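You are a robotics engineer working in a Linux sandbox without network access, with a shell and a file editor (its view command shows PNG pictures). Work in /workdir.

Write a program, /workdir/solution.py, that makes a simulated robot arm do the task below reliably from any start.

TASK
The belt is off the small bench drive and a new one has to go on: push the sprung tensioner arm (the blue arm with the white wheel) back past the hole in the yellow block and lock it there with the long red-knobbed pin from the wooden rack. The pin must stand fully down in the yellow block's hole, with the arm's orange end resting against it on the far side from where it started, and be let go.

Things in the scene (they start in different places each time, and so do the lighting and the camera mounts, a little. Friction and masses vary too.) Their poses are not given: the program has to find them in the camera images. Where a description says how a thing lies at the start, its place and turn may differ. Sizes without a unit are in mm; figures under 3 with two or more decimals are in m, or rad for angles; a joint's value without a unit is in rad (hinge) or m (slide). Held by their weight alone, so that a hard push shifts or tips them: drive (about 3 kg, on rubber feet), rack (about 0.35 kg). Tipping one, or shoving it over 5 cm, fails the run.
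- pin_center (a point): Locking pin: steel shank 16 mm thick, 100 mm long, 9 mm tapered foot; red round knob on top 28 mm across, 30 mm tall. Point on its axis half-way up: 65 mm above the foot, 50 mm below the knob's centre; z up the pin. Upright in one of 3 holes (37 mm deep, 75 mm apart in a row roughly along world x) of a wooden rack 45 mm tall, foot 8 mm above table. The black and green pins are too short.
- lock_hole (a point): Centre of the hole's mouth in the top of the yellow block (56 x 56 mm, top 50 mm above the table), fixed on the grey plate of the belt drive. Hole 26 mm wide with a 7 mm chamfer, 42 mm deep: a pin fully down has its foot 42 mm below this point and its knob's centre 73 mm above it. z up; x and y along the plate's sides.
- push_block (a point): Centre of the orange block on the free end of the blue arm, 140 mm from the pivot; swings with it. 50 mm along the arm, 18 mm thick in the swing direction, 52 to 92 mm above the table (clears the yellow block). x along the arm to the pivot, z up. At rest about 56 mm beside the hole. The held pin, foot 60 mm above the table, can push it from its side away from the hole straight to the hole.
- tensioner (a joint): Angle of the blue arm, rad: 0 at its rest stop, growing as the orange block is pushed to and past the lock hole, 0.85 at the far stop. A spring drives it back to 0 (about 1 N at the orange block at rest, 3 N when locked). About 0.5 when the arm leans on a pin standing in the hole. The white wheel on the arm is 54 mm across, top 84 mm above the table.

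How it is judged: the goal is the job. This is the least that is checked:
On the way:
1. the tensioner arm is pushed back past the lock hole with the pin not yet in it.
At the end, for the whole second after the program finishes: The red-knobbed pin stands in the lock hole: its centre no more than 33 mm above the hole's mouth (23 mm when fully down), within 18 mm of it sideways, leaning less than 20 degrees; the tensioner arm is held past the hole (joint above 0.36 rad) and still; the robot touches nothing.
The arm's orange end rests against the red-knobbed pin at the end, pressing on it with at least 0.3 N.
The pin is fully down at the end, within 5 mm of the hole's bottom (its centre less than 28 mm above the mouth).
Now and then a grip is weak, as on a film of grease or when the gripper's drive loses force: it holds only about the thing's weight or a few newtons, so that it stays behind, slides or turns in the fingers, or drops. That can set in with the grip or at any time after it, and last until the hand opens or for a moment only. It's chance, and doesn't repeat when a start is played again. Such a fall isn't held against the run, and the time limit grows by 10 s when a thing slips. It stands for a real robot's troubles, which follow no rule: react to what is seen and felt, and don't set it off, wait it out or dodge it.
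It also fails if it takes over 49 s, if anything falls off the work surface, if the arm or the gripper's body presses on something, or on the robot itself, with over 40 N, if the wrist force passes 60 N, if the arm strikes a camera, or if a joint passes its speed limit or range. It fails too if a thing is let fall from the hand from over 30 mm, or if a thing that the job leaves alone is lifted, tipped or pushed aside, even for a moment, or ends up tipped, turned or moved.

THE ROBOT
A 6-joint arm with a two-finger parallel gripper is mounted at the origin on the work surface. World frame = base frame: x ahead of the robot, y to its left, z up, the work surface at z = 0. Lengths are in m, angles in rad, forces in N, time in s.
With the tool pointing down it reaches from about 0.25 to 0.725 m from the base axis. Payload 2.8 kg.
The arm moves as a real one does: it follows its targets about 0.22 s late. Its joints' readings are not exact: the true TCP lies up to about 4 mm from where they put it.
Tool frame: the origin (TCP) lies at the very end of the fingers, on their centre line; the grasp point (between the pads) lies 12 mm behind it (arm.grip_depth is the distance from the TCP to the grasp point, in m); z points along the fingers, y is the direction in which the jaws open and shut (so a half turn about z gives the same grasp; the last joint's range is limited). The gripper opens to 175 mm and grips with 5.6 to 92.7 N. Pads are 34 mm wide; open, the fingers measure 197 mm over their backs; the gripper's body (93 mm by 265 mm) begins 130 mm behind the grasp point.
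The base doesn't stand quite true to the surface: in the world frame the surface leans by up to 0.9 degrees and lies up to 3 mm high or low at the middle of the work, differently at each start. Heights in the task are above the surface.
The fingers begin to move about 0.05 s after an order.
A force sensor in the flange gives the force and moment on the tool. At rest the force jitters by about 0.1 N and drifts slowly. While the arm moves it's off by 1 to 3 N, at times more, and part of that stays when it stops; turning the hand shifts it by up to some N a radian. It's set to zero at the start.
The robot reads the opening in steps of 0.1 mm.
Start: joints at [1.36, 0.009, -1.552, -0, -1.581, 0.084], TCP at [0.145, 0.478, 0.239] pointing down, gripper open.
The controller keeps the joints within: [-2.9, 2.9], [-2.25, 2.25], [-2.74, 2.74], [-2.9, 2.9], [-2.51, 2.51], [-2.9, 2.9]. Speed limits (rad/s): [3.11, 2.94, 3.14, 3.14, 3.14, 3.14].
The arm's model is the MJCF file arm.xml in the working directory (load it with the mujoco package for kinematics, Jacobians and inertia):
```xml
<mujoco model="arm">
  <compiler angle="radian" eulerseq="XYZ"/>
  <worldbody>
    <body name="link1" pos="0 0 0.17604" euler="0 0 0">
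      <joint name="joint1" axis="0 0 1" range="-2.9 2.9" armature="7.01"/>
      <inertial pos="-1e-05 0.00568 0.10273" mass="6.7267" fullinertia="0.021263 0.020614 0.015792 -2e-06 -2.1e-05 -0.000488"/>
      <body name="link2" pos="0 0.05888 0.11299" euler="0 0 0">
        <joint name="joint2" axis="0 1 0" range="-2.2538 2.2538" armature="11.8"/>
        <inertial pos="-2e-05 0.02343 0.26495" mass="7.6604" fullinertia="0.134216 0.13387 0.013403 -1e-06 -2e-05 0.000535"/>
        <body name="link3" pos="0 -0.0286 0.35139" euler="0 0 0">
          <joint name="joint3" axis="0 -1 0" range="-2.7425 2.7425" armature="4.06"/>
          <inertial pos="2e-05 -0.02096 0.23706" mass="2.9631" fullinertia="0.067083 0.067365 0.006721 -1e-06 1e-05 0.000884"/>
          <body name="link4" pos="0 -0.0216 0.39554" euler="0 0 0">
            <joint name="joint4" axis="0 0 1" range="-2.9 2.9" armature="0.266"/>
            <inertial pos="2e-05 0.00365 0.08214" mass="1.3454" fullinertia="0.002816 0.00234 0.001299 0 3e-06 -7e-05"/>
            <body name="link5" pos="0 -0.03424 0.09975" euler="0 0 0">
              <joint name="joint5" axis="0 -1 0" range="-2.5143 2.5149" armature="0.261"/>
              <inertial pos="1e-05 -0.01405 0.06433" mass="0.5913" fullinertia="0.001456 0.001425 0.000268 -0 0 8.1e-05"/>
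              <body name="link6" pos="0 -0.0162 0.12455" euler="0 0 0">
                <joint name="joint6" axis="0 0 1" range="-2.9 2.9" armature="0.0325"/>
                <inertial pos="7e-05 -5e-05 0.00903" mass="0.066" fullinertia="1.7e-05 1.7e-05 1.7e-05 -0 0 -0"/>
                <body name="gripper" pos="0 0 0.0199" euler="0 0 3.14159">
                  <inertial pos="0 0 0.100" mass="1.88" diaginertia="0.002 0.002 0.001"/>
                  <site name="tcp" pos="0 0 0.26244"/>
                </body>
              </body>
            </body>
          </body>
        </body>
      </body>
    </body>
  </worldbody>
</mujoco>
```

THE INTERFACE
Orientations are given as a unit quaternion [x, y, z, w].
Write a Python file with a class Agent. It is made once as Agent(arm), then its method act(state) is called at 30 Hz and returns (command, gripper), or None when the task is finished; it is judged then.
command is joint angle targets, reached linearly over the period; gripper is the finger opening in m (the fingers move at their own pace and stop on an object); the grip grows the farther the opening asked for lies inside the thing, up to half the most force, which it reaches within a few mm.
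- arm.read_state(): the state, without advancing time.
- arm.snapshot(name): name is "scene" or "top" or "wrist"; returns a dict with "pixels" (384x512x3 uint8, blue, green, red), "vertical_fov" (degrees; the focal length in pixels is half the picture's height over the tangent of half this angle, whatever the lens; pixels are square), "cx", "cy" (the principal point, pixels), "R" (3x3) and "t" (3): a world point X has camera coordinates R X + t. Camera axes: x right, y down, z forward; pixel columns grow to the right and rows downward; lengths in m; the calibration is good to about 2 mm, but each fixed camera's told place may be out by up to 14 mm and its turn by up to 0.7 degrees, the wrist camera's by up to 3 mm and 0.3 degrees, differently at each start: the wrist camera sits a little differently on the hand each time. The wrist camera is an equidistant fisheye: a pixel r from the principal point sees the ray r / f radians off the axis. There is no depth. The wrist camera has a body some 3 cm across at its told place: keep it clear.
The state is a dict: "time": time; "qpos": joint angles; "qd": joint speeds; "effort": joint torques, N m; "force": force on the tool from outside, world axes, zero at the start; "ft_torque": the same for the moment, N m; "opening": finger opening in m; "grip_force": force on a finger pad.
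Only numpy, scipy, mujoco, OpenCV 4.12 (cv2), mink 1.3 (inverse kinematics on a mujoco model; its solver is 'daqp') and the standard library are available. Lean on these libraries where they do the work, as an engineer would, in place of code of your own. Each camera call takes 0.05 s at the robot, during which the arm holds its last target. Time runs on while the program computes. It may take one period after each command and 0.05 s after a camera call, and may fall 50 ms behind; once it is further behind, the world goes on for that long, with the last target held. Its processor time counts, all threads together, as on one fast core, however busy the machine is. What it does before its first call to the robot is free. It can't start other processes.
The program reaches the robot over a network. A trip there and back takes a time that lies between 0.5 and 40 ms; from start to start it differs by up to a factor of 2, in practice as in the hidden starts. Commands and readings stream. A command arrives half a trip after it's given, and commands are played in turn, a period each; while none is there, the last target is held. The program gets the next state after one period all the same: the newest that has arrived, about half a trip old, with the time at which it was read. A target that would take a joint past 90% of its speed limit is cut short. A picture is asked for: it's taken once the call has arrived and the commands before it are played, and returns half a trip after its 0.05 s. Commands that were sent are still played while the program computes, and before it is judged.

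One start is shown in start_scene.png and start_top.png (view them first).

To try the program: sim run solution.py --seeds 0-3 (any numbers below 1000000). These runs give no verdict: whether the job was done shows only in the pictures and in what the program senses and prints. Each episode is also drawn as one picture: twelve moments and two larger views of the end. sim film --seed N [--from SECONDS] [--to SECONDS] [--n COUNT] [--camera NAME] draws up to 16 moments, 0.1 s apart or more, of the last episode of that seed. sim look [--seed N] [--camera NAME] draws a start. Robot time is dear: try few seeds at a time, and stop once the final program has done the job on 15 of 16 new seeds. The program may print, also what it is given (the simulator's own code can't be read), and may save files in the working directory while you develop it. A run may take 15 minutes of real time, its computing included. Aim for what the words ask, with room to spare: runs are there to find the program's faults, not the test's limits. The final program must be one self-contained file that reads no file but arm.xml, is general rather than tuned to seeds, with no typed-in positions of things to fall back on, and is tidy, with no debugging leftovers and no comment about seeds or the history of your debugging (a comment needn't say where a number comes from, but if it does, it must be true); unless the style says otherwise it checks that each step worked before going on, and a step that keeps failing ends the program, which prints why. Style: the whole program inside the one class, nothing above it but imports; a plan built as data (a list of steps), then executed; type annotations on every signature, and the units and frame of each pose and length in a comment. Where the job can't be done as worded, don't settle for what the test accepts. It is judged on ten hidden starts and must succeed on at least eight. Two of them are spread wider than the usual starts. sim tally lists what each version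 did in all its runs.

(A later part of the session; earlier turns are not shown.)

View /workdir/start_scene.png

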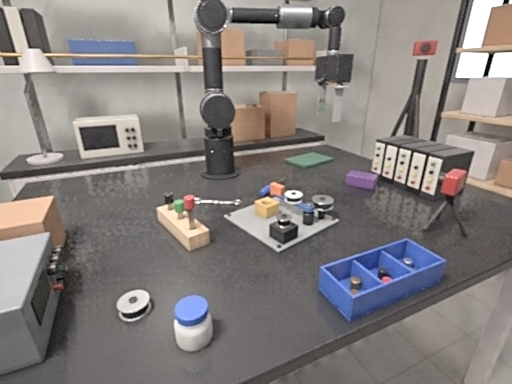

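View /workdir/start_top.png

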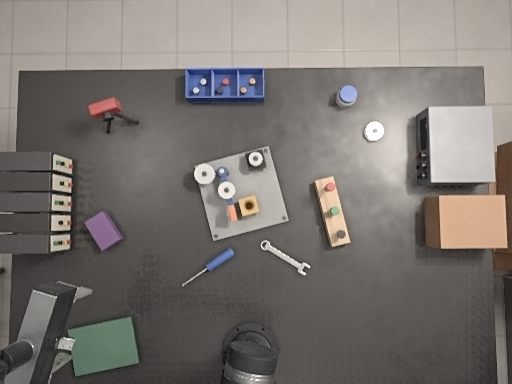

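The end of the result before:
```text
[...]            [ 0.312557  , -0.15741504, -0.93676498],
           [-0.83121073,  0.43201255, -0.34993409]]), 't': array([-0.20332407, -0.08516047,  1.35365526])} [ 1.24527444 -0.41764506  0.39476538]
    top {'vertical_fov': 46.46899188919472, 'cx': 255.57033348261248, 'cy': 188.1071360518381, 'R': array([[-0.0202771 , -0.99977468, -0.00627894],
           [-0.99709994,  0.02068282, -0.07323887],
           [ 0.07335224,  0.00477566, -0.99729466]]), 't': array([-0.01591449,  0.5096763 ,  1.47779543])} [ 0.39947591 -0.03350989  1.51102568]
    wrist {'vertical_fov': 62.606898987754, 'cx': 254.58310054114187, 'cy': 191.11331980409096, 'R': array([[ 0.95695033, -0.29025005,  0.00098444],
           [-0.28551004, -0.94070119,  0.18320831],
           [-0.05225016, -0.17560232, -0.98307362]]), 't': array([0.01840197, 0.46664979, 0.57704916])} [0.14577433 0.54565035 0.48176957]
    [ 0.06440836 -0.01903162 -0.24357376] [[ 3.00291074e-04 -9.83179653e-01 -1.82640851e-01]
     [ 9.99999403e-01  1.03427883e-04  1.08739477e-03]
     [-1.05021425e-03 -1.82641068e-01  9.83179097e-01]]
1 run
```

```bash
cd /workdir; python3 -c "
import cv2,numpy as np
fs=['start_top.png']+[f'pics/look_{i}.png' for i in range(1,7)]
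rows=[]
for f in fs:
    im=cv2.imread(f); c=im[110:260,100:400]
    rows.append(cv2.resize(c,None,fx=2.5,fy=2.5,interpolation=cv2.INTER_CUBIC))
rows.append(rows[0]*0)
cv2.imwrite('m.png',np.vstack([np.hstack(rows[i:i+2]) for i in range(0,8,2)]))
P=[[(330,187),(233,212),(243,202),(328,200)],[(331,188),(196,187),(206,177),(325,175)],[(332,173),(225,202),(240,202),(325,185)],[(319,197),(187,216),(200,207),(315,186)],[(376,178),(204,172),(218,172),(350,203)],[(346,171),(142,203),(157,197),(323,206)],[(306,171),(182,216),(195,210),(300,207)]]
for f,ps in zip(fs,P):
    h=cv2.cvtColor(cv2.imread(f),cv2.COLOR_BGR2HSV)
    print([tuple(int(v) for v in h[y,x]) for x,y in ps])
"
```

View /workdir/m.png

```text
[(2, 101, 235), (9, 102, 239), (18, 100, 227), (15, 68, 239)]
[(3, 104, 252), (9, 110, 251), (21, 97, 237), (18, 69, 241)]
[(9, 93, 221), (12, 98, 251), (17, 114, 174), (16, 66, 250)]
[(2, 125, 233), (11, 99, 255), (18, 99, 238), (17, 69, 228)]
[(3, 107, 250), (10, 107, 253), (19, 97, 252), (22, 55, 255)]
[(2, 126, 235), (11, 87, 255), (25, 82, 255), (16, 60, 245)]
[(2, 117, 250), (10, 104, 250), (19, 91, 255), (16, 76, 194)]
```

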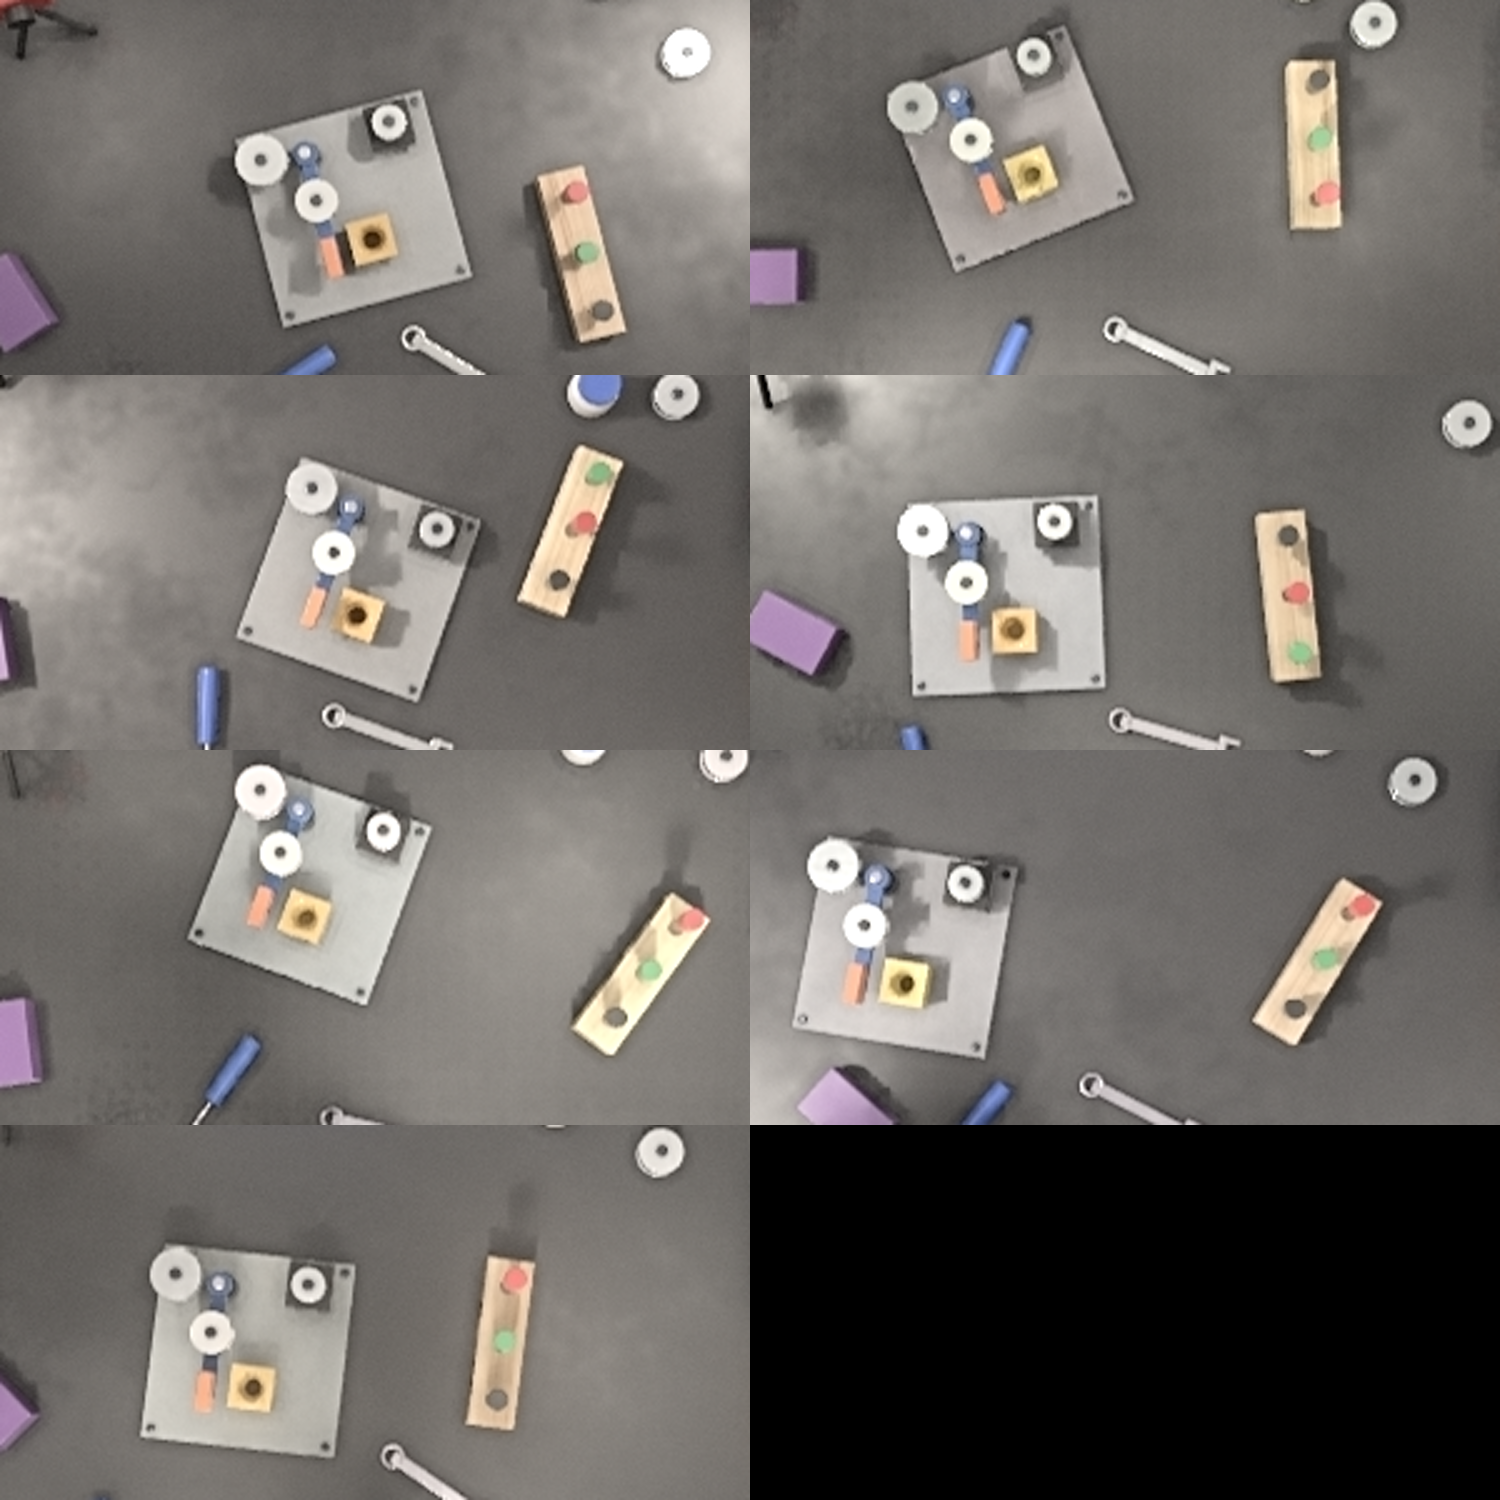

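```bash
cd /workdir; cat > probe1.py <<'E'
import numpy as np, mujoco, pickle, mink, cv2, time
from scipy.spatial.transform import Rotation as Rot
class Agent:
    def __init__(s, arm):
        s.arm=arm
        s.m=mujoco.MjModel.from_xml_path('arm.xml')
        s.cfg=mink.Configuration(s.m); s.fk=mink.Configuration(s.m)
        s.task=mink.FrameTask('tcp','site',1.0,0.5)
        s.st=arm.read_state(); s.q=s.st['qpos'].copy(); s.cfg.update(s.q)
        T=s.cfg.get_transform_frame_to_world('tcp','site').as_matrix(); s.p=T[:3,3].copy(); s.R=T[:3,:3].copy()
        s.g=0.07; s.log=[]; s.pics=[]; s.gen=s.run()
    def snap(s,n,tag=''):
        c=s.arm.snapshot(n); c['st']=s.arm.read_state(); c['name']=n; c['tag']=tag; s.pics.append(c); return c
    def ik(s,p,R):
        s.task.set_target(mink.SE3.from_rotation_and_translation(mink.SO3.from_matrix(R),p))
        for _ in range(3):
            s.cfg.integrate_inplace(mink.solve_ik(s.cfg,[s.task],1.0,'daqp',1e-6),1.0)
        s.q=s.cfg.q.copy(); s.p=p; s.R=R
    def move(s,p,R,T):
        p0,R0=s.p,s.R; rv=Rot.from_matrix(R@R0.T).as_rotvec(); n=int(T*30)
        for i in range(1,n+1):
            u=i/n; u=u**3*(10-15*u+6*u*u)
            s.ik(p0+(np.array(p)-p0)*u,Rot.from_rotvec(rv*u).as_matrix()@R0); yield
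    def wait(s,T):
        for _ in range(int(T*30)): yield
    def down(s,a): return np.array([[np.cos(a),np.sin(a),0],[np.sin(a),-np.cos(a),0],[0,0,-1]])
    def back(s,c,uv,z):
        f=192/np.tan(np.radians(c['vertical_fov'])/2); d=np.array([uv[0]-c['cx'],uv[1]-c['cy']])/f
        if c['name']=='wrist':
            r=np.linalg.norm(d); v=np.r_[d/r*np.sin(r),np.cos(r)]
        else: v=np.r_[d,1]
        R=np.array(c['R']); o=-R.T@c['t']; v=R.T@v
        return o+v*(z-o[2])/v[2]
    def blobs(s,c,lo,hi,smin,z):
        h=cv2.cvtColor(c['pixels'],cv2.COLOR_BGR2HSV); H=(h[...,0].astype(int)+20)%180-20
        m=((H>=lo)&(H<=hi)&(h[...,1]>smin)&(h[...,2]>120)).astype(np.uint8)
        n,l,st,ce=cv2.connectedComponentsWithStats(m)
        return [(st[i,4],s.back(c,ce[i],z)) for i in range(1,n) if st[i,4]>15]
    def run(s):
        c=s.snap('top'); s.snap('scene')
        ok=lambda p:0.3<p[0]<0.68 and abs(p[1])<0.38
        red=max([b for b in s.blobs(c,-8,6,90,.135) if ok(b[1])and b[1][1]<-.1],key=lambda b:b[0])[1]
        yel=max([b for b in s.blobs(c,15,35,75,.05) if ok(b[1]) and b[1][1]>-.1],key=lambda b:b[0])[1]
        print(red,yel)
        R=s.down(0)
        yield from s.move([yel[0],yel[1],.2],R,2); yield from s.wait(.5); s.snap('wrist')
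        yield from s.move([yel[0]-.04,yel[1]+.02,.13],R,1); yield from s.wait(.5); s.snap('wrist')
        yield from s.move([yel[0],yel[1],.2],R,.7)
        yield from s.move([red[0],red[1],.2],R,1.5); yield from s.wait(.5); c=s.snap('wrist')
        red=max(s.blobs(c,-8,6,90,.135),key=lambda b:b[0])[1]; print(red)
        yield from s.move([red[0],red[1],.16],R,.7); yield from s.wait(.5); c=s.snap('wrist')
        red=max(s.blobs(c,-8,6,90,.135),key=lambda b:b[0])[1]; print(red)
        yield from s.move([red[0],red[1],.105],R,1); yield from s.wait(.5); c=s.snap('wrist')
        s.g=0.0; yield from s.wait(1.2); s.snap('wrist'); s.snap('scene')
        yield from s.move([red[0],red[1],.22],R,1); yield from s.wait(.7); c=s.snap('wrist'); s.snap('scene')
        yield from s.move([yel[0],yel[1],.22],R,1.5); yield from s.wait(.7); c=s.snap('wrist'); s.snap('scene')
        yield from s.move([yel[0],yel[1],.17],R,1); yield from s.wait(.7); c=s.snap('wrist'); s.snap('scene');s.snap('top')
    def act(s,st):
        s.st=st; s.fk.update(st['qpos'])
        s.log.append(np.r_[st['time'],s.p,s.fk.get_transform_frame_to_world('tcp','site').translation(),st['force'],st['ft_torque'],st['opening'],st['grip_force']])
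        try: next(s.gen)
        except StopIteration:
            pickle.dump((s.pics,np.array(s.log)),open(f'dev/p1_{int(time.time())}.pk','wb')); return None
        return s.q,s.g
E
time sim run probe1.py --seeds 1; ls dev pics; python3 -c "import matplotlib"
```

```text
seed 1: ran (18.98 s)
  peaks (forces smoothed over 0.04 s; joint_speed as a share of its limit): {'wrist_N': 3.43, 'joint_speed': 0.34}
  printed:
    [ 0.49911548 -0.25715377  0.135     ] [0.54047688 0.11650822 0.05      ]
    [ 0.50970124 -0.27914007  0.135     ]
    [ 0.50963127 -0.27916855  0.135     ]
seed 1 drawn, picture: /workdir/pics/film_2_1.png
1 run
dev:
p1_1799217153.pk

pics:
film_2_1.png
look_1.png
look_2.png
look_3.png
look_4.png
look_5.png
look_6.png
look_7.png

real	0m39.307s
user	0m0.044s
sys	0m0.004s
Traceback (most recent call last):
  File "<string>", line 1, in <module>
    import matplotlib
ModuleNotFoundError: No module named 'matplotlib'
```

```bash
cd /workdir; python3 -c "
import cv2,numpy as np,pickle,glob
np.set_printoptions(precision=4,suppress=True,linewidth=200)
pics,log=pickle.load(open(glob.glob('dev/p1*')[0],'rb'))
im=[c['pixels'] for c in pics if c['name']=='wrist']+[c['pixels'] for c in pics if c['name']!='wrist'][-3:]
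print(len(im))
cv2.imwrite('m.png',np.vstack([np.hstack(im[i:i+3]) for i in range(0,12,3)]))
for r in log[::6]: print(r)
"
```

View /workdir/m.png

```text
12
[0.     0.1452 0.4784 0.2382 0.1452 0.4784 0.2382 0.     0.     0.     0.0123 0.0082 0.0046 0.175  0.    ]
[ 0.3667  0.1486  0.4753  0.2379  0.1452  0.4784  0.2383  0.3331 -0.0628 -0.1028 -0.0108  0.0086  0.0067  0.1573  0.    ]
[ 0.5667  0.1681  0.4574  0.236   0.1476  0.4767  0.2384 -0.1205  1.5417  0.9481  0.1075  0.0652 -0.0037  0.1079  0.    ]
[ 0.7667  0.2097  0.4194  0.232   0.1643  0.4607  0.2363 -0.93    1.914  -0.3521  0.0971  0.0992  0.0073  0.0716  0.    ]
[ 0.9667  0.2707  0.3635  0.2261  0.2012  0.4281  0.2333 -1.275   0.9842 -0.1044  0.0844  0.1164  0.0131  0.0701  0.    ]
[ 1.1667  0.3428  0.2974  0.2191  0.2575  0.3783  0.2284 -4.784  -0.8097 -1.7356  0.0621  0.066   0.0071  0.0701  0.    ]
[ 1.3667  0.415   0.2314  0.2121  0.3266  0.3168  0.2229 -2.5316  0.335   2.5244  0.0671 -0.0033  0.0014  0.0701  0.    ]
[ 1.5667  0.476   0.1755  0.2062  0.3965  0.251   0.2156 -5.6409 -0.5287 -1.0735 -0.0228 -0.0218 -0.0045  0.0701  0.    ]
[ 1.7667  0.5176  0.1375  0.2022  0.4588  0.1925  0.2094 -7.4467 -0.5307  0.0956 -0.0878 -0.0545 -0.0139  0.0701  0.    ]
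[ 1.9667  0.5371  0.1196  0.2003  0.5041  0.1488  0.2044 -7.192   0.5742  0.3803 -0.105  -0.075  -0.0272  0.0701  0.    ]
[ 2.1667  0.5405  0.1165  0.2     0.5291  0.125   0.2015 -7.2224 -0.0803 -0.9949 -0.0954 -0.0395 -0.0289  0.0701  0.    ]
[ 2.3667  0.5405  0.1165  0.2     0.5378  0.1185  0.2005 -7.9524  0.1357 -0.3618 -0.016   0.0217 -0.0271  0.0701  0.    ]
[ 2.5667  0.5405  0.1165  0.2     0.5397  0.1175  0.2004 -9.0944  0.6837 -0.5584 -0.0063  0.0428 -0.0359  0.0701  0.    ]
[ 2.8583  0.5401  0.1167  0.1994  0.5403  0.1168  0.2001 -9.0971  0.816  -0.8949  0.0094  0.0426 -0.0427  0.0701  0.    ]
[ 3.0583  0.534   0.1198  0.1886  0.5411  0.1169  0.2    -8.4667  0.2868  1.1795  0.0226  0.0088 -0.0232  0.0701  0.    ]
[ 3.2583  0.5205  0.1265  0.165   0.5361  0.1176  0.1892 -7.4126  0.0481 -0.0042 -0.043  -0.0137 -0.0357  0.0701  0.    ]
[ 3.4583  0.507   0.1332  0.1414  0.524   0.1241  0.1698 -8.5472 -0.2611  1.101  -0.0101  0.0056 -0.0463  0.0701  0.    ]
[ 3.6583  0.5008  0.1363  0.1306  0.5107  0.1307  0.1473 -9.158   0.1812 -1.3327 -0.0011  0.0597 -0.0397  0.0701  0.    ]
[ 3.8583  0.5005  0.1365  0.13    0.5029  0.1349  0.1342 -8.9455  0.5204 -0.5737  0.02    0.0717 -0.048   0.0701  0.    ]
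[ 4.0583  0.5005  0.1365  0.13    0.5012  0.1362  0.131  -8.3937  0.5656  0.0256  0.0082  0.0466 -0.0438  0.0701  0.    ]
[ 4.2583  0.5005  0.1365  0.13    0.5008  0.1364  0.1302 -8.552  -0.0449 -0.1537  0.0122  0.038  -0.0429  0.0701  0.    ]
[ 4.55    0.5063  0.1336  0.1401  0.5006  0.1365  0.1301 -8.8414  0.3192 -0.2237 -0.0066  0.0313 -0.0277  0.0701  0.    ]
[ 4.75    0.5258  0.1239  0.1742  0.505   0.136   0.1395 -8.9473  1.0943 -0.3798  0.0415  0.1383 -0.0182  0.0701  0.    ]
[ 4.95    0.5395  0.117   0.1984  0.5219  0.1284  0.1676 -9.1976 -0.9239 -0.5487  0.0137  0.042  -0.0582  0.0701  0.    ]
[ 5.15    0.5404  0.1155  0.2     0.5368  0.1211  0.1922 -7.8029 -0.12    1.6776  0.0022 -0.0198 -0.0285  0.0701  0.    ]
[ 5.35    0.5381  0.0949  0.2     0.5394  0.1165  0.1984 -8.5826  0.3656  0.0418  0.0698  0.0139 -0.0524  0.0701  0.    ]
[ 5.55    0.5318  0.0381  0.2     0.5392  0.099   0.199  -7.3297  1.8253  0.4414  0.1785  0.0084 -0.0267  0.0701  0.    ]
[ 5.75    0.5224 -0.047   0.2     0.5337  0.0503  0.1997 -7.9329  3.9522 -0.7599  0.147   0.0112 -0.0164  0.0701  0.    ]
[  5.95     0.5122  -0.1385   0.2      0.5259  -0.0265   0.2003 -10.0006   1.3635  -1.074    0.0657   0.0355  -0.0334   0.0701   0.    ]
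[ 6.15    0.5042 -0.2116  0.2     0.5154 -0.1144  0.2007 -8.139   0.4535 -0.0737 -0.0674  0.0315 -0.0246  0.0701  0.    ]
[ 6.35    0.4999 -0.25    0.2     0.5073 -0.1909  0.2008 -9.2166 -1.4534 -0.9542 -0.159   0.0192 -0.0317  0.0701  0.    ]
[ 6.55    0.4991 -0.2572  0.2     0.5007 -0.2379  0.2002 -8.8315 -0.006   0.4745 -0.178   0.0748 -0.0112  0.0701  0.    ]
[ 6.75    0.4991 -0.2572  0.2     0.4991 -0.2533  0.2001 -8.366  -0.1432  0.0804 -0.0598  0.0313 -0.0382  0.0701  0.    ]
[ 6.95    0.4991 -0.2572  0.2     0.4994 -0.2556  0.2002 -8.3515  0.8268 -0.1419 -0.0023  0.0272 -0.0248  0.0701  0.    ]
[ 7.2417  0.4994 -0.2577  0.1991  0.4992 -0.2567  0.2001 -8.292   0.2422 -0.3327 -0.0067  0.0423 -0.0278  0.0701  0.    ]
[ 7.4417  0.503  -0.2652  0.1853  0.4988 -0.2574  0.199  -9.0978  0.5433  0.8363  0.005   0.0263 -0.048   0.0701  0.    ]
[ 7.6417  0.5082 -0.276   0.1658  0.5027 -0.2638  0.1892 -8.9284 -0.0164  0.9603  0.0053  0.0281 -0.0422  0.0701  0.    ]
[ 7.8417  0.5097 -0.2791  0.16    0.5071 -0.2734  0.1711 -9.092   0.9965 -0.0909 -0.0326  0.0155 -0.0236  0.0701  0.    ]
[ 8.0417  0.5097 -0.2791  0.16    0.5089 -0.278   0.1619 -8.7298 -0.2889 -0.0058 -0.0277  0.012  -0.0395  0.0701  0.    ]
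[ 8.2417  0.5097 -0.2791  0.16    0.5098 -0.2789  0.1608 -8.738   0.4512  0.3986 -0.0029  0.02   -0.0168  0.0701  0.    ]
[ 8.5417  0.5097 -0.2791  0.1595  0.5098 -0.279   0.1602 -8.8026  0.4866  0.2774  0.0041  0.0295 -0.0286  0.0701  0.    ]
[ 8.7417  0.5097 -0.2791  0.151   0.5098 -0.2791  0.1595 -8.5743  0.1314  0.5628  0.0069  0.029  -0.0313  0.0701  0.    ]
[ 8.9417  0.5097 -0.2792  0.1325  0.5099 -0.2792  0.1525 -9.1743  0.0503  0.1296  0.0017  0.0412 -0.0267  0.0701  0.    ]
[ 9.1417  0.5096 -0.2792  0.114   0.5097 -0.2791  0.1364 -8.4874  0.5122  0.9214 -0.0124  0.019  -0.0361  0.0701  0.    ]
[ 9.3417  0.5096 -0.2792  0.1055  0.5094 -0.279   0.1185 -9.0088 -0.2904 -0.0549  0.0186  0.0323 -0.0473  0.0701  0.    ]
[ 9.5417  0.5096 -0.2792  0.105   0.5094 -0.2792  0.1082 -8.4577  0.6928 -0.1815  0.008   0.0145 -0.0308  0.0701  0.    ]
[ 9.7417  0.5096 -0.2792  0.105   0.5097 -0.2793  0.1058 -8.3151  0.2986  1.1249  0.0006  0.0205 -0.0233  0.0701  0.    ]
[ 9.9417  0.5096 -0.2792  0.105   0.5097 -0.2793  0.1053 -8.9891  0.4187  0.3176 -0.0031  0.0141 -0.0439  0.0701  0.    ]
[10.2417  0.5096 -0.2792  0.105   0.5096 -0.2793  0.1051 -8.6     0.1873  0.4765  0.0016  0.0386 -0.0518  0.0524  0.    ]
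[10.4417  0.5096 -0.2792  0.105   0.5096 -0.2793  0.105  -8.2647  0.1136  1.3449  0.0075  0.0187 -0.0303  0.0271 46.331 ]
[10.6417  0.5096 -0.2792  0.105   0.5096 -0.2793  0.1051 -8.4777 -0.1086  1.0615 -0.0063  0.0219 -0.0399  0.0271 46.3307]
[10.8417  0.5096 -0.2792  0.105   0.5096 -0.2793  0.1051 -8.5382 -0.0812  0.901  -0.0029  0.0096 -0.0329  0.0271 46.3307]
[11.0417  0.5096 -0.2792  0.105   0.5096 -0.2793  0.1051 -8.6497 -0.14    0.8491 -0.0047  0.0219 -0.0519  0.0271 46.3305]
[11.2417  0.5096 -0.2792  0.105   0.5096 -0.2793  0.1051 -8.6297  0.3666  0.5901  0.0057  0.0252 -0.0346  0.0271 46.3305]
[11.625   0.5096 -0.2792  0.1117  0.5096 -0.2793  0.1051 -8.506   0.0804  0.7339  0.0132  0.0216 -0.0504  0.0271 46.3308]
[11.825   0.5096 -0.2792  0.1415  0.5083 -0.2787  0.1071 -7.9444 -0.4801 -3.3223 -0.1704 -0.229  -0.0417  0.0271 46.3372]
[12.025   0.5096 -0.2792  0.1835  0.509  -0.279   0.1334 -7.3257 -0.4902 -1.9029  0.0044  0.0428 -0.0292  0.0271 46.3338]
[12.225   0.5096 -0.2792  0.2133  0.5101 -0.2795  0.1724 -9.1925  1.0411  0.2955  0.0089  0.0527 -0.0258  0.0271 46.3337]
[12.425   0.5096 -0.2792  0.22    0.5104 -0.2797  0.2041 -8.7346 -0.1773  0.5545 -0.0064  0.0346 -0.0303  0.0271 46.3339]
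[12.625   0.5096 -0.2792  0.22    0.5098 -0.2793  0.2165 -8.5168  0.572  -0.9243  0.0122  0.0422 -0.0424  0.0271 46.334 ]
[12.825   0.5096 -0.2792  0.22    0.5094 -0.2792  0.2189 -8.9402  0.6226 -1.3347  0.0046  0.0425 -0.0366  0.0271 46.3341]
[13.025   0.5096 -0.2792  0.22    0.5095 -0.2792  0.2197 -8.8434  0.3039 -1.2883 -0.0161  0.055  -0.0422  0.0271 46.3341]
[13.4083  0.5097 -0.2781  0.22    0.5096 -0.2793  0.22   -8.6759 -0.0586 -1.6668  0.0255  0.0525 -0.0393  0.0271 46.3342]
[13.6083  0.5114 -0.2563  0.22    0.5097 -0.2792  0.2209 -8.3299 -1.214  -1.7342 -0.1299  0.0595 -0.0311  0.0271 46.3345]
[13.8083  0.5161 -0.1961  0.22    0.5097 -0.2612  0.2206 -8.5481 -2.587  -1.8233 -0.1958  0.1345 -0.0245  0.0271 46.334 ]
[14.0083  0.5231 -0.106   0.22    0.5146 -0.2095  0.2206 -8.0613 -2.7456 -1.6769 -0.194   0.0423 -0.0332  0.0271 46.3348]
[14.2083  0.5307 -0.0091  0.22    0.5225 -0.1283  0.2214 -8.7893 -1.34    0.3129 -0.0761  0.045  -0.0358  0.0271 46.3342]
[14.4083  0.5367  0.0683  0.22    0.5305 -0.0352  0.2218 -7.439   1.8596 -0.5633  0.0825 -0.1045 -0.0431  0.0271 46.3343]
[14.6083  0.5399  0.1089  0.22    0.5352  0.0455  0.222  -7.966   2.1041 -1.0918  0.21    0.0224 -0.0556  0.0271 46.334 ]
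[14.8083  0.5405  0.1165  0.22    0.5385  0.0955  0.2215 -8.2756  1.68   -2.1442  0.2191  0.0451 -0.0362  0.0271 46.3332]
[15.0083  0.5405  0.1165  0.22    0.5403  0.1123  0.2208 -8.3631 -0.4588 -1.3118  0.0775  0.036  -0.0515  0.0271 46.3341]
[15.2083  0.5405  0.1165  0.22    0.5405  0.1148  0.2202 -8.8616 -0.6095 -1.6257  0.0024  0.0421 -0.0285  0.0271 46.3339]
[15.4083  0.5405  0.1165  0.22    0.5406  0.1157  0.2201 -8.4477 -0.3382 -1.6022  0.0082  0.0562 -0.0581  0.0271 46.335 ]
[15.7917  0.5405  0.1165  0.2196  0.5405  0.1165  0.22   -8.4847 -0.2969 -1.6048 -0.0067  0.0443 -0.0451  0.0271 46.334 ]
[15.9917  0.5405  0.1165  0.2118  0.5405  0.1165  0.22   -8.6366 -0.4688 -1.7018  0.0106  0.0589 -0.0354  0.0271 46.334 ]
[16.1917  0.5405  0.1165  0.195   0.5407  0.1166  0.2146 -8.8501  0.0322 -0.7764 -0.006   0.046  -0.0502  0.0271 46.3338]
[16.3917  0.5405  0.1165  0.1782  0.5404  0.1165  0.1989 -8.4032  0.5747 -1.2905  0.0007  0.0464 -0.0296  0.0271 46.3334]
[16.5917  0.5405  0.1165  0.1704  0.5402  0.1165  0.1825 -8.8118  0.495  -1.6178  0.0031  0.0326 -0.0425  0.0271 46.3341]
[16.7917  0.5405  0.1165  0.17    0.5403  0.1165  0.173  -8.7257  0.0319 -1.7279 -0.0013  0.0491 -0.0384  0.0271 46.3332]
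[16.9917  0.5405  0.1165  0.17    0.5406  0.1166  0.1708 -8.7667  0.0528 -1.3761  0.005   0.0319 -0.0387  0.0271 46.3341]
[17.1917  0.5405  0.1165  0.17    0.5406  0.1166  0.1703 -8.7965  0.5846 -1.4518  0.0099  0.0416 -0.0337  0.0271 46.3337]
[17.3917  0.5405  0.1165  0.17    0.5405  0.1166  0.1701 -8.4708  0.0746 -1.2347 -0.0067  0.032  -0.0319  0.0271 46.3339]
```

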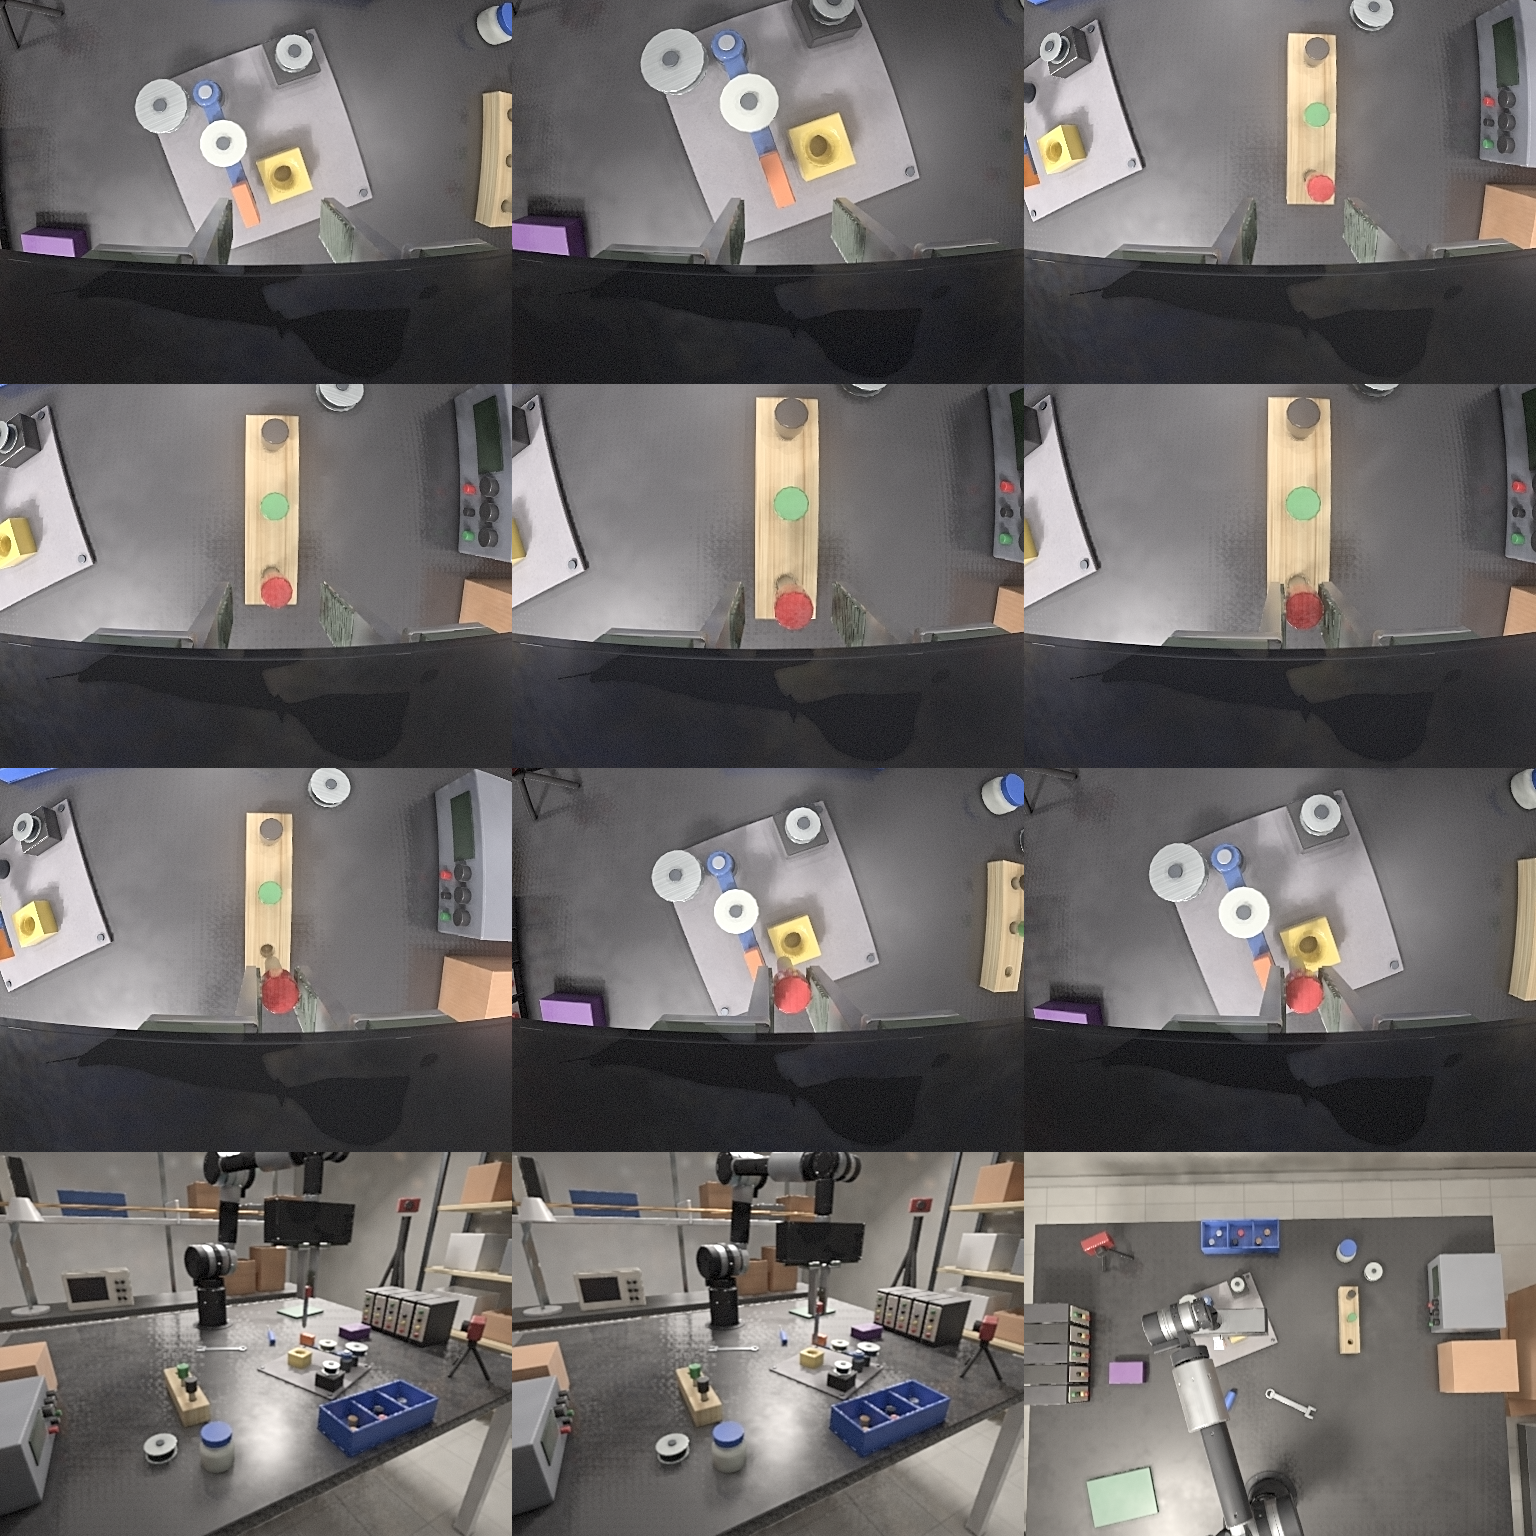

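```bash
cd /workdir; python3 -c "
import cv2,numpy as np,pickle,glob
pics,log=pickle.load(open(glob.glob('dev/p1*')[0],'rb'))
im=[c['pixels'] for c in pics if c['name']=='wrist']
cr=[im[i][y:y+128,x:x+128] for i,x,y in [(0,210,120),(1,230,100),(2,230,130),(3,210,140),(4,210,140),(5,210,140),(6,210,140),(7,210,140),(8,210,140)]]
cr=[cv2.resize(c,None,fx=4,fy=4,interpolation=cv2.INTER_CUBIC) for c in cr]
cv2.imwrite('m.png',np.vstack([np.hstack(cr[i:i+3]) for i in range(0,9,3)]))
"
```

View /workdir/m.png

View /workdir/pics/film_2_1.png

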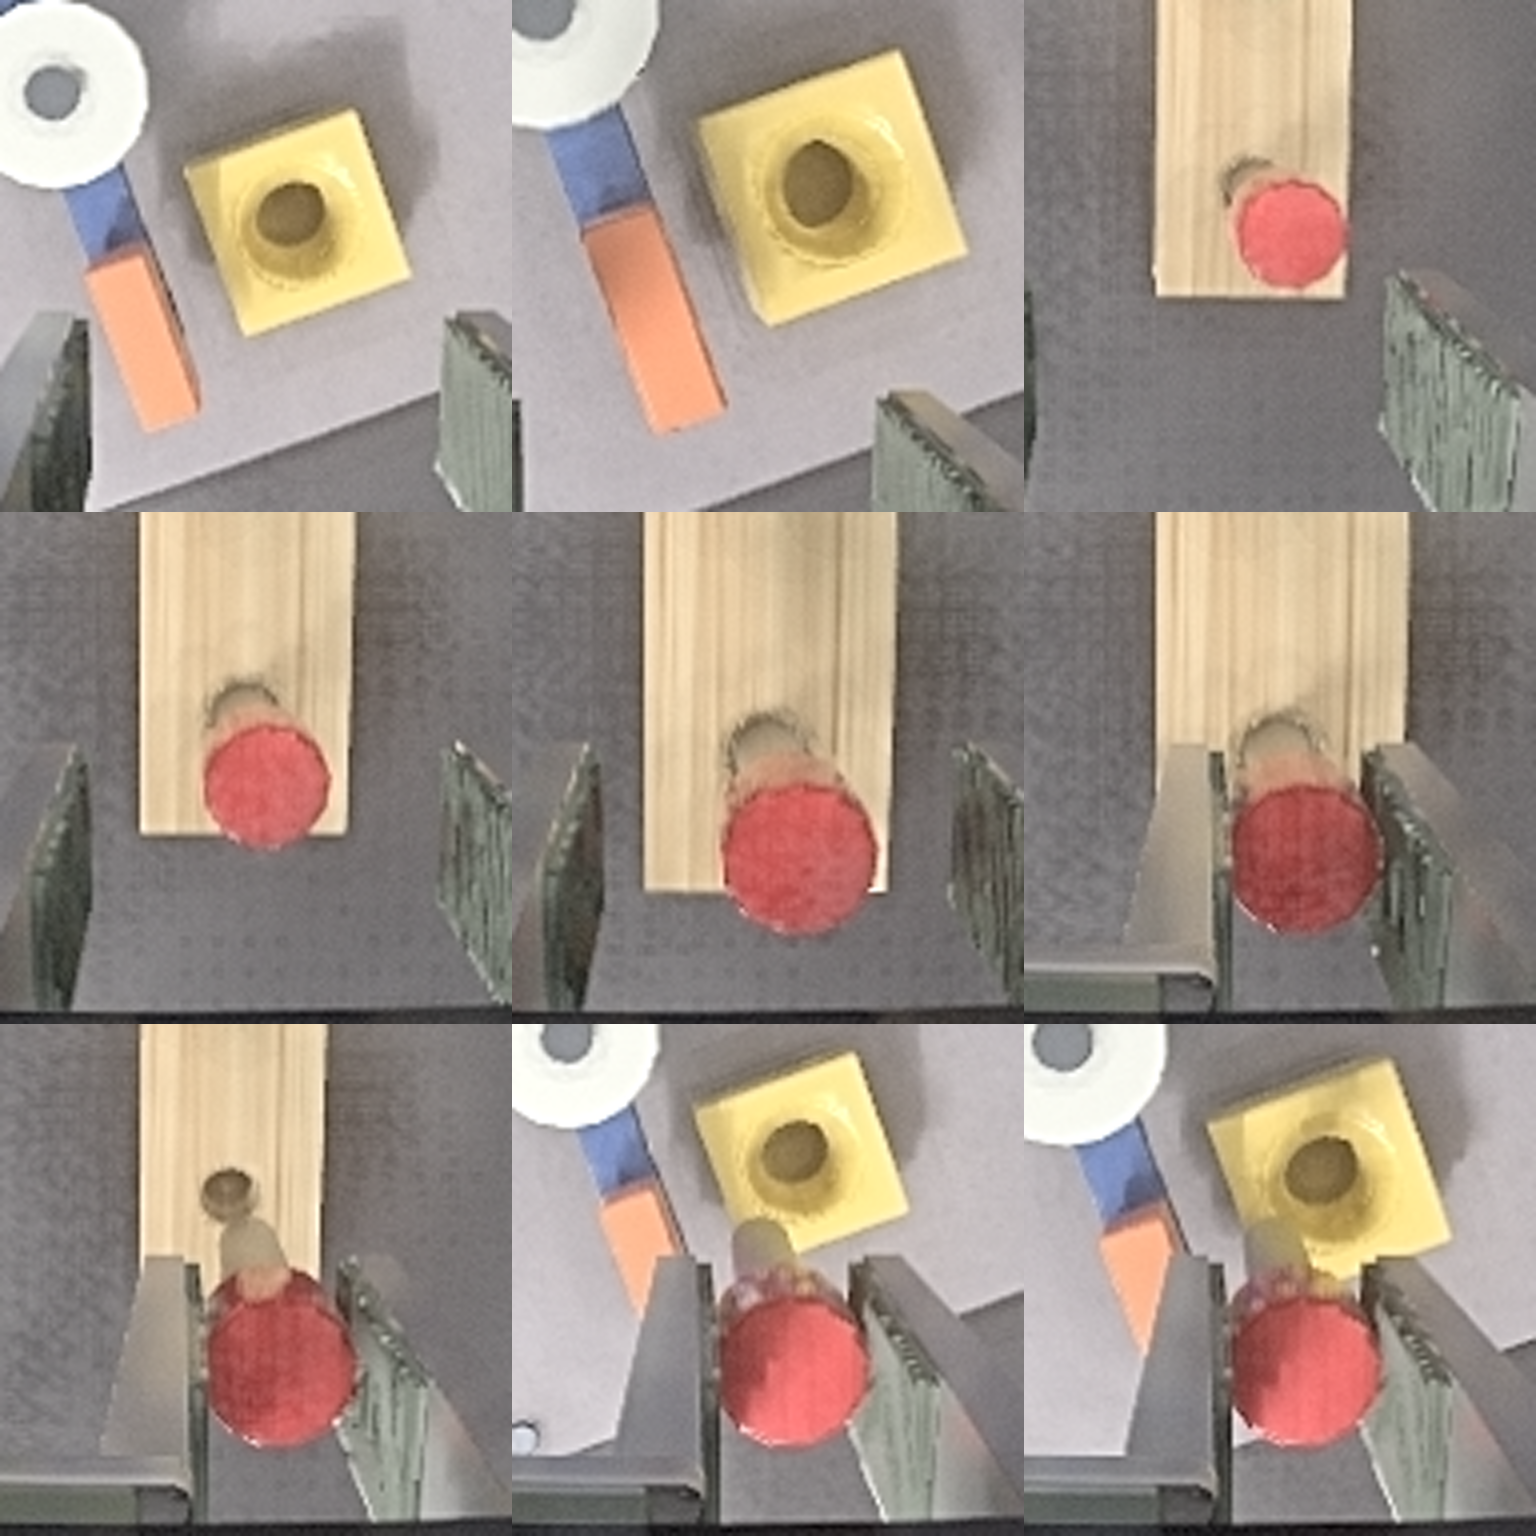

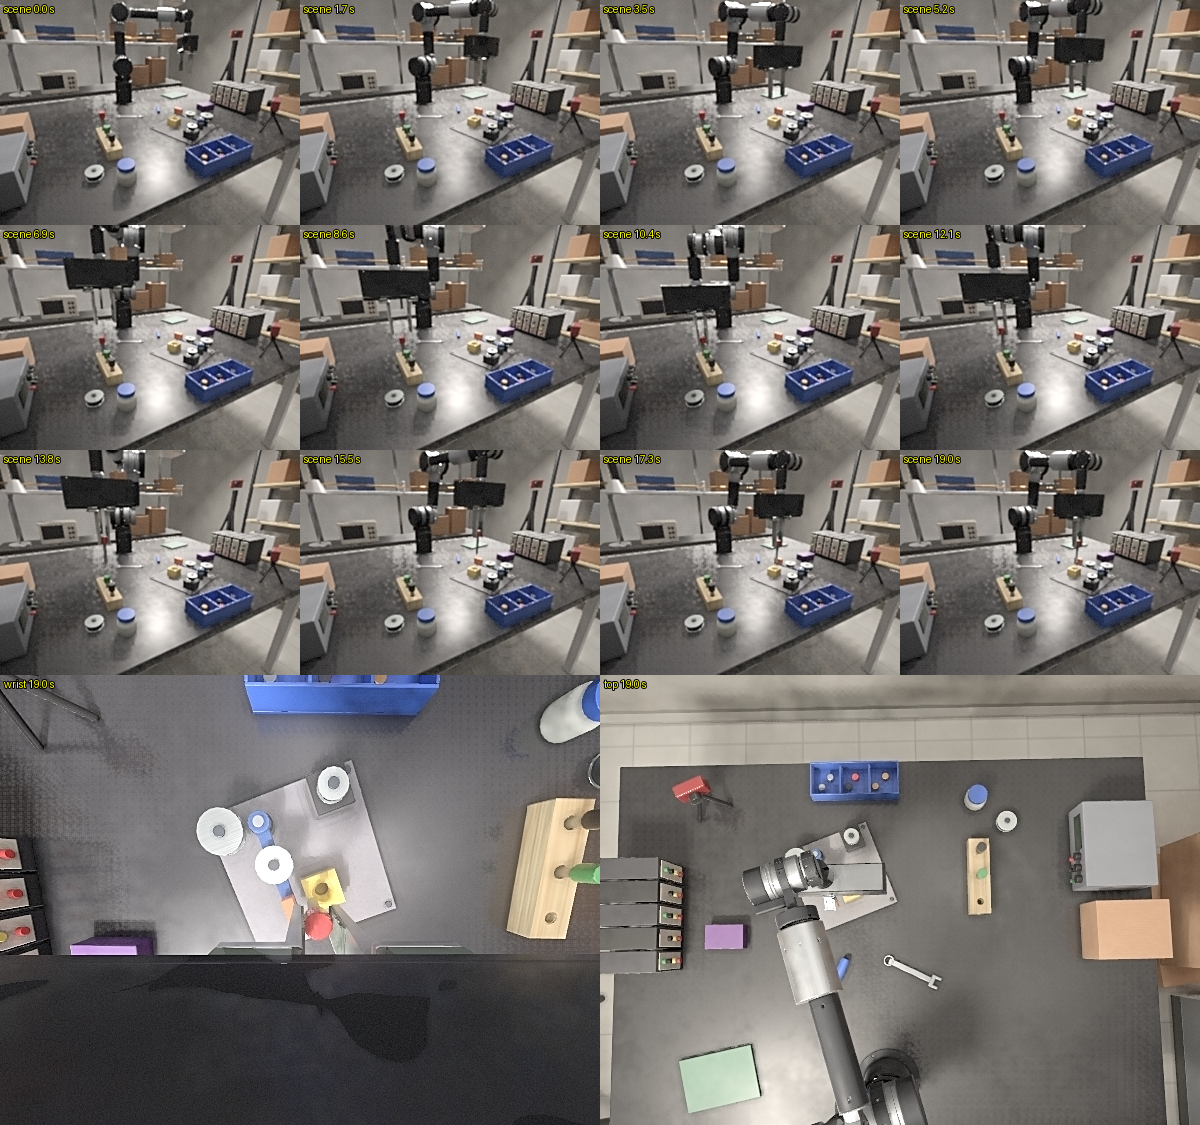

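```bash
cd /workdir; cat > dev/a.py <<'E'
import cv2,numpy as np,pickle,glob,mujoco
np.set_printoptions(precision=4,suppress=True,linewidth=200)
pics,log=pickle.load(open(glob.glob('dev/p1*')[0],'rb'))
m=mujoco.MjModel.from_xml_path('arm.xml'); d=mujoco.MjData(m)
W=[c for c in pics if c['name']=='wrist']
for c in W:
    d.qpos[:]=c['st']['qpos']; mujoco.mj_kinematics(m,d); R=d.site_xmat[0].reshape(3,3); p=d.site_xpos[0]
    print(R.T@(-c['R'].T@c['t']-p), (R.T@c['R'].T)[:,2], c['st']['time'])
def ray(c,uv):
    f=192/np.tan(np.radians(c['vertical_fov'])/2); d=np.array([uv[0]-c['cx'],uv[1]-c['cy']])/f
    r=np.linalg.norm(d); v=np.r_[d/r*np.sin(r),np.cos(r)]
    return -c['R'].T@c['t'],c['R'].T@v
def tri(L):
    A=0;b=0
    for i,uv in L:
        o,v=ray(W[i],uv); P=np.eye(3)-np.outer(v,v); A=A+P; b=b+P@o
    return np.linalg.solve(A,b)
print('green',tri([(2,(293,115)),(4,(279,119)),(0,(520,160))][:2]),tri([(2,(293,115)),(7,(505,160))]))
print('motor pulley',tri([(0,(294,51)),(2,(27,46))]))
print('yellow corner',tri([(0,(312,189)),(2,(52,164))]))
for c in W:
    h=cv2.cvtColor(c['pixels'],cv2.COLOR_BGR2HSV)
    print(h[225,282],h[175,305],h[200,245],h[100,265],h[205,277])
print([c['st']['qpos'] for c in W])
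E
python3 dev/a.py
```

```text
[ 0.0643 -0.0192 -0.2436] [-0.1826  0.0011  0.9832] 2.7583
[ 0.0644 -0.019  -0.2436] [-0.1827  0.0011  0.9832] 4.35
[ 0.0644 -0.0192 -0.2436] [-0.1827  0.0011  0.9832] 7.1417
[ 0.0644 -0.0191 -0.2437] [-0.1826  0.0012  0.9832] 8.4417
[ 0.0644 -0.019  -0.2436] [-0.1826  0.0011  0.9832] 10.0417
[ 0.0644 -0.019  -0.2435] [-0.1827  0.0011  0.9832] 11.3333
[ 0.0644 -0.019  -0.2435] [-0.1828  0.0011  0.9832] 13.2167
[ 0.0644 -0.0189 -0.2435] [-0.1827  0.0011  0.9832] 15.6083
[ 0.0644 -0.019  -0.2435] [-0.1827  0.0011  0.9832] 17.4833
green [ 0.5856 -0.2813  0.0814] [ 0.5839 -0.2848  0.051 ]
motor pulley [0.7052 0.0893 0.0738]
yellow corner [0.5314 0.061  0.0437]
[171   9 203] [ 25  93 255] [ 11 110 255] [158   7 156] [  9  19 188]
[170  10 149] [ 23  96 255] [167   9 192] [ 26   8 231] [  8  63 219]
[  0   8 126] [ 14  71 242] [  0   6 127] [ 18  62 246] [ 15  50 113]
[  3  24 129] [ 13  32 111] [ 17  45 246] [ 18  71 240] [  1 135 213]
[  1 137 203] [ 18  53 178] [ 18  64 227] [ 18  72 242] [ 10 104 198]
[  1 139 154] [ 18  56 179] [ 18  57 207] [ 18  73 238] [ 10  98 202]
[  1 136 178] [  8  24 116] [ 16  30 231] [ 18  67 252] [ 10  98 201]
[  0 134 244] [ 23  69 224] [ 10  73 235] [156   8 169] [  3  81 167]
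[  0 133 237] [ 24 102 254] [ 10  75 231] [162   8 155] [  7  88 177]
[array([ 0.2888,  0.1618, -1.4671,  0.0001, -1.5125,  0.2879]), array([ 0.3466,  0.0926, -1.6854,  0.0001, -1.3634,  0.3468]), array([-0.4001,  0.1865, -1.4395,  0.0001, -1.5155, -0.4011]), array([-0.4289,  0.2534, -1.4428,  0.0001, -1.4449, -0.4291]), array([-0.4292,  0.2817, -1.5223, -0.0002, -1.3373, -0.4292]), array([-0.4292,  0.2819, -1.5225, -0.0003, -1.3371, -0.4292]), array([-0.4292,  0.2423, -1.3353, -0.0003, -1.5641, -0.4292]), array([ 0.2876,  0.1602, -1.4288, -0.0002, -1.5525,  0.2879]), array([ 0.2879,  0.1701, -1.5189,  0.0001, -1.4525,  0.2879])]
```

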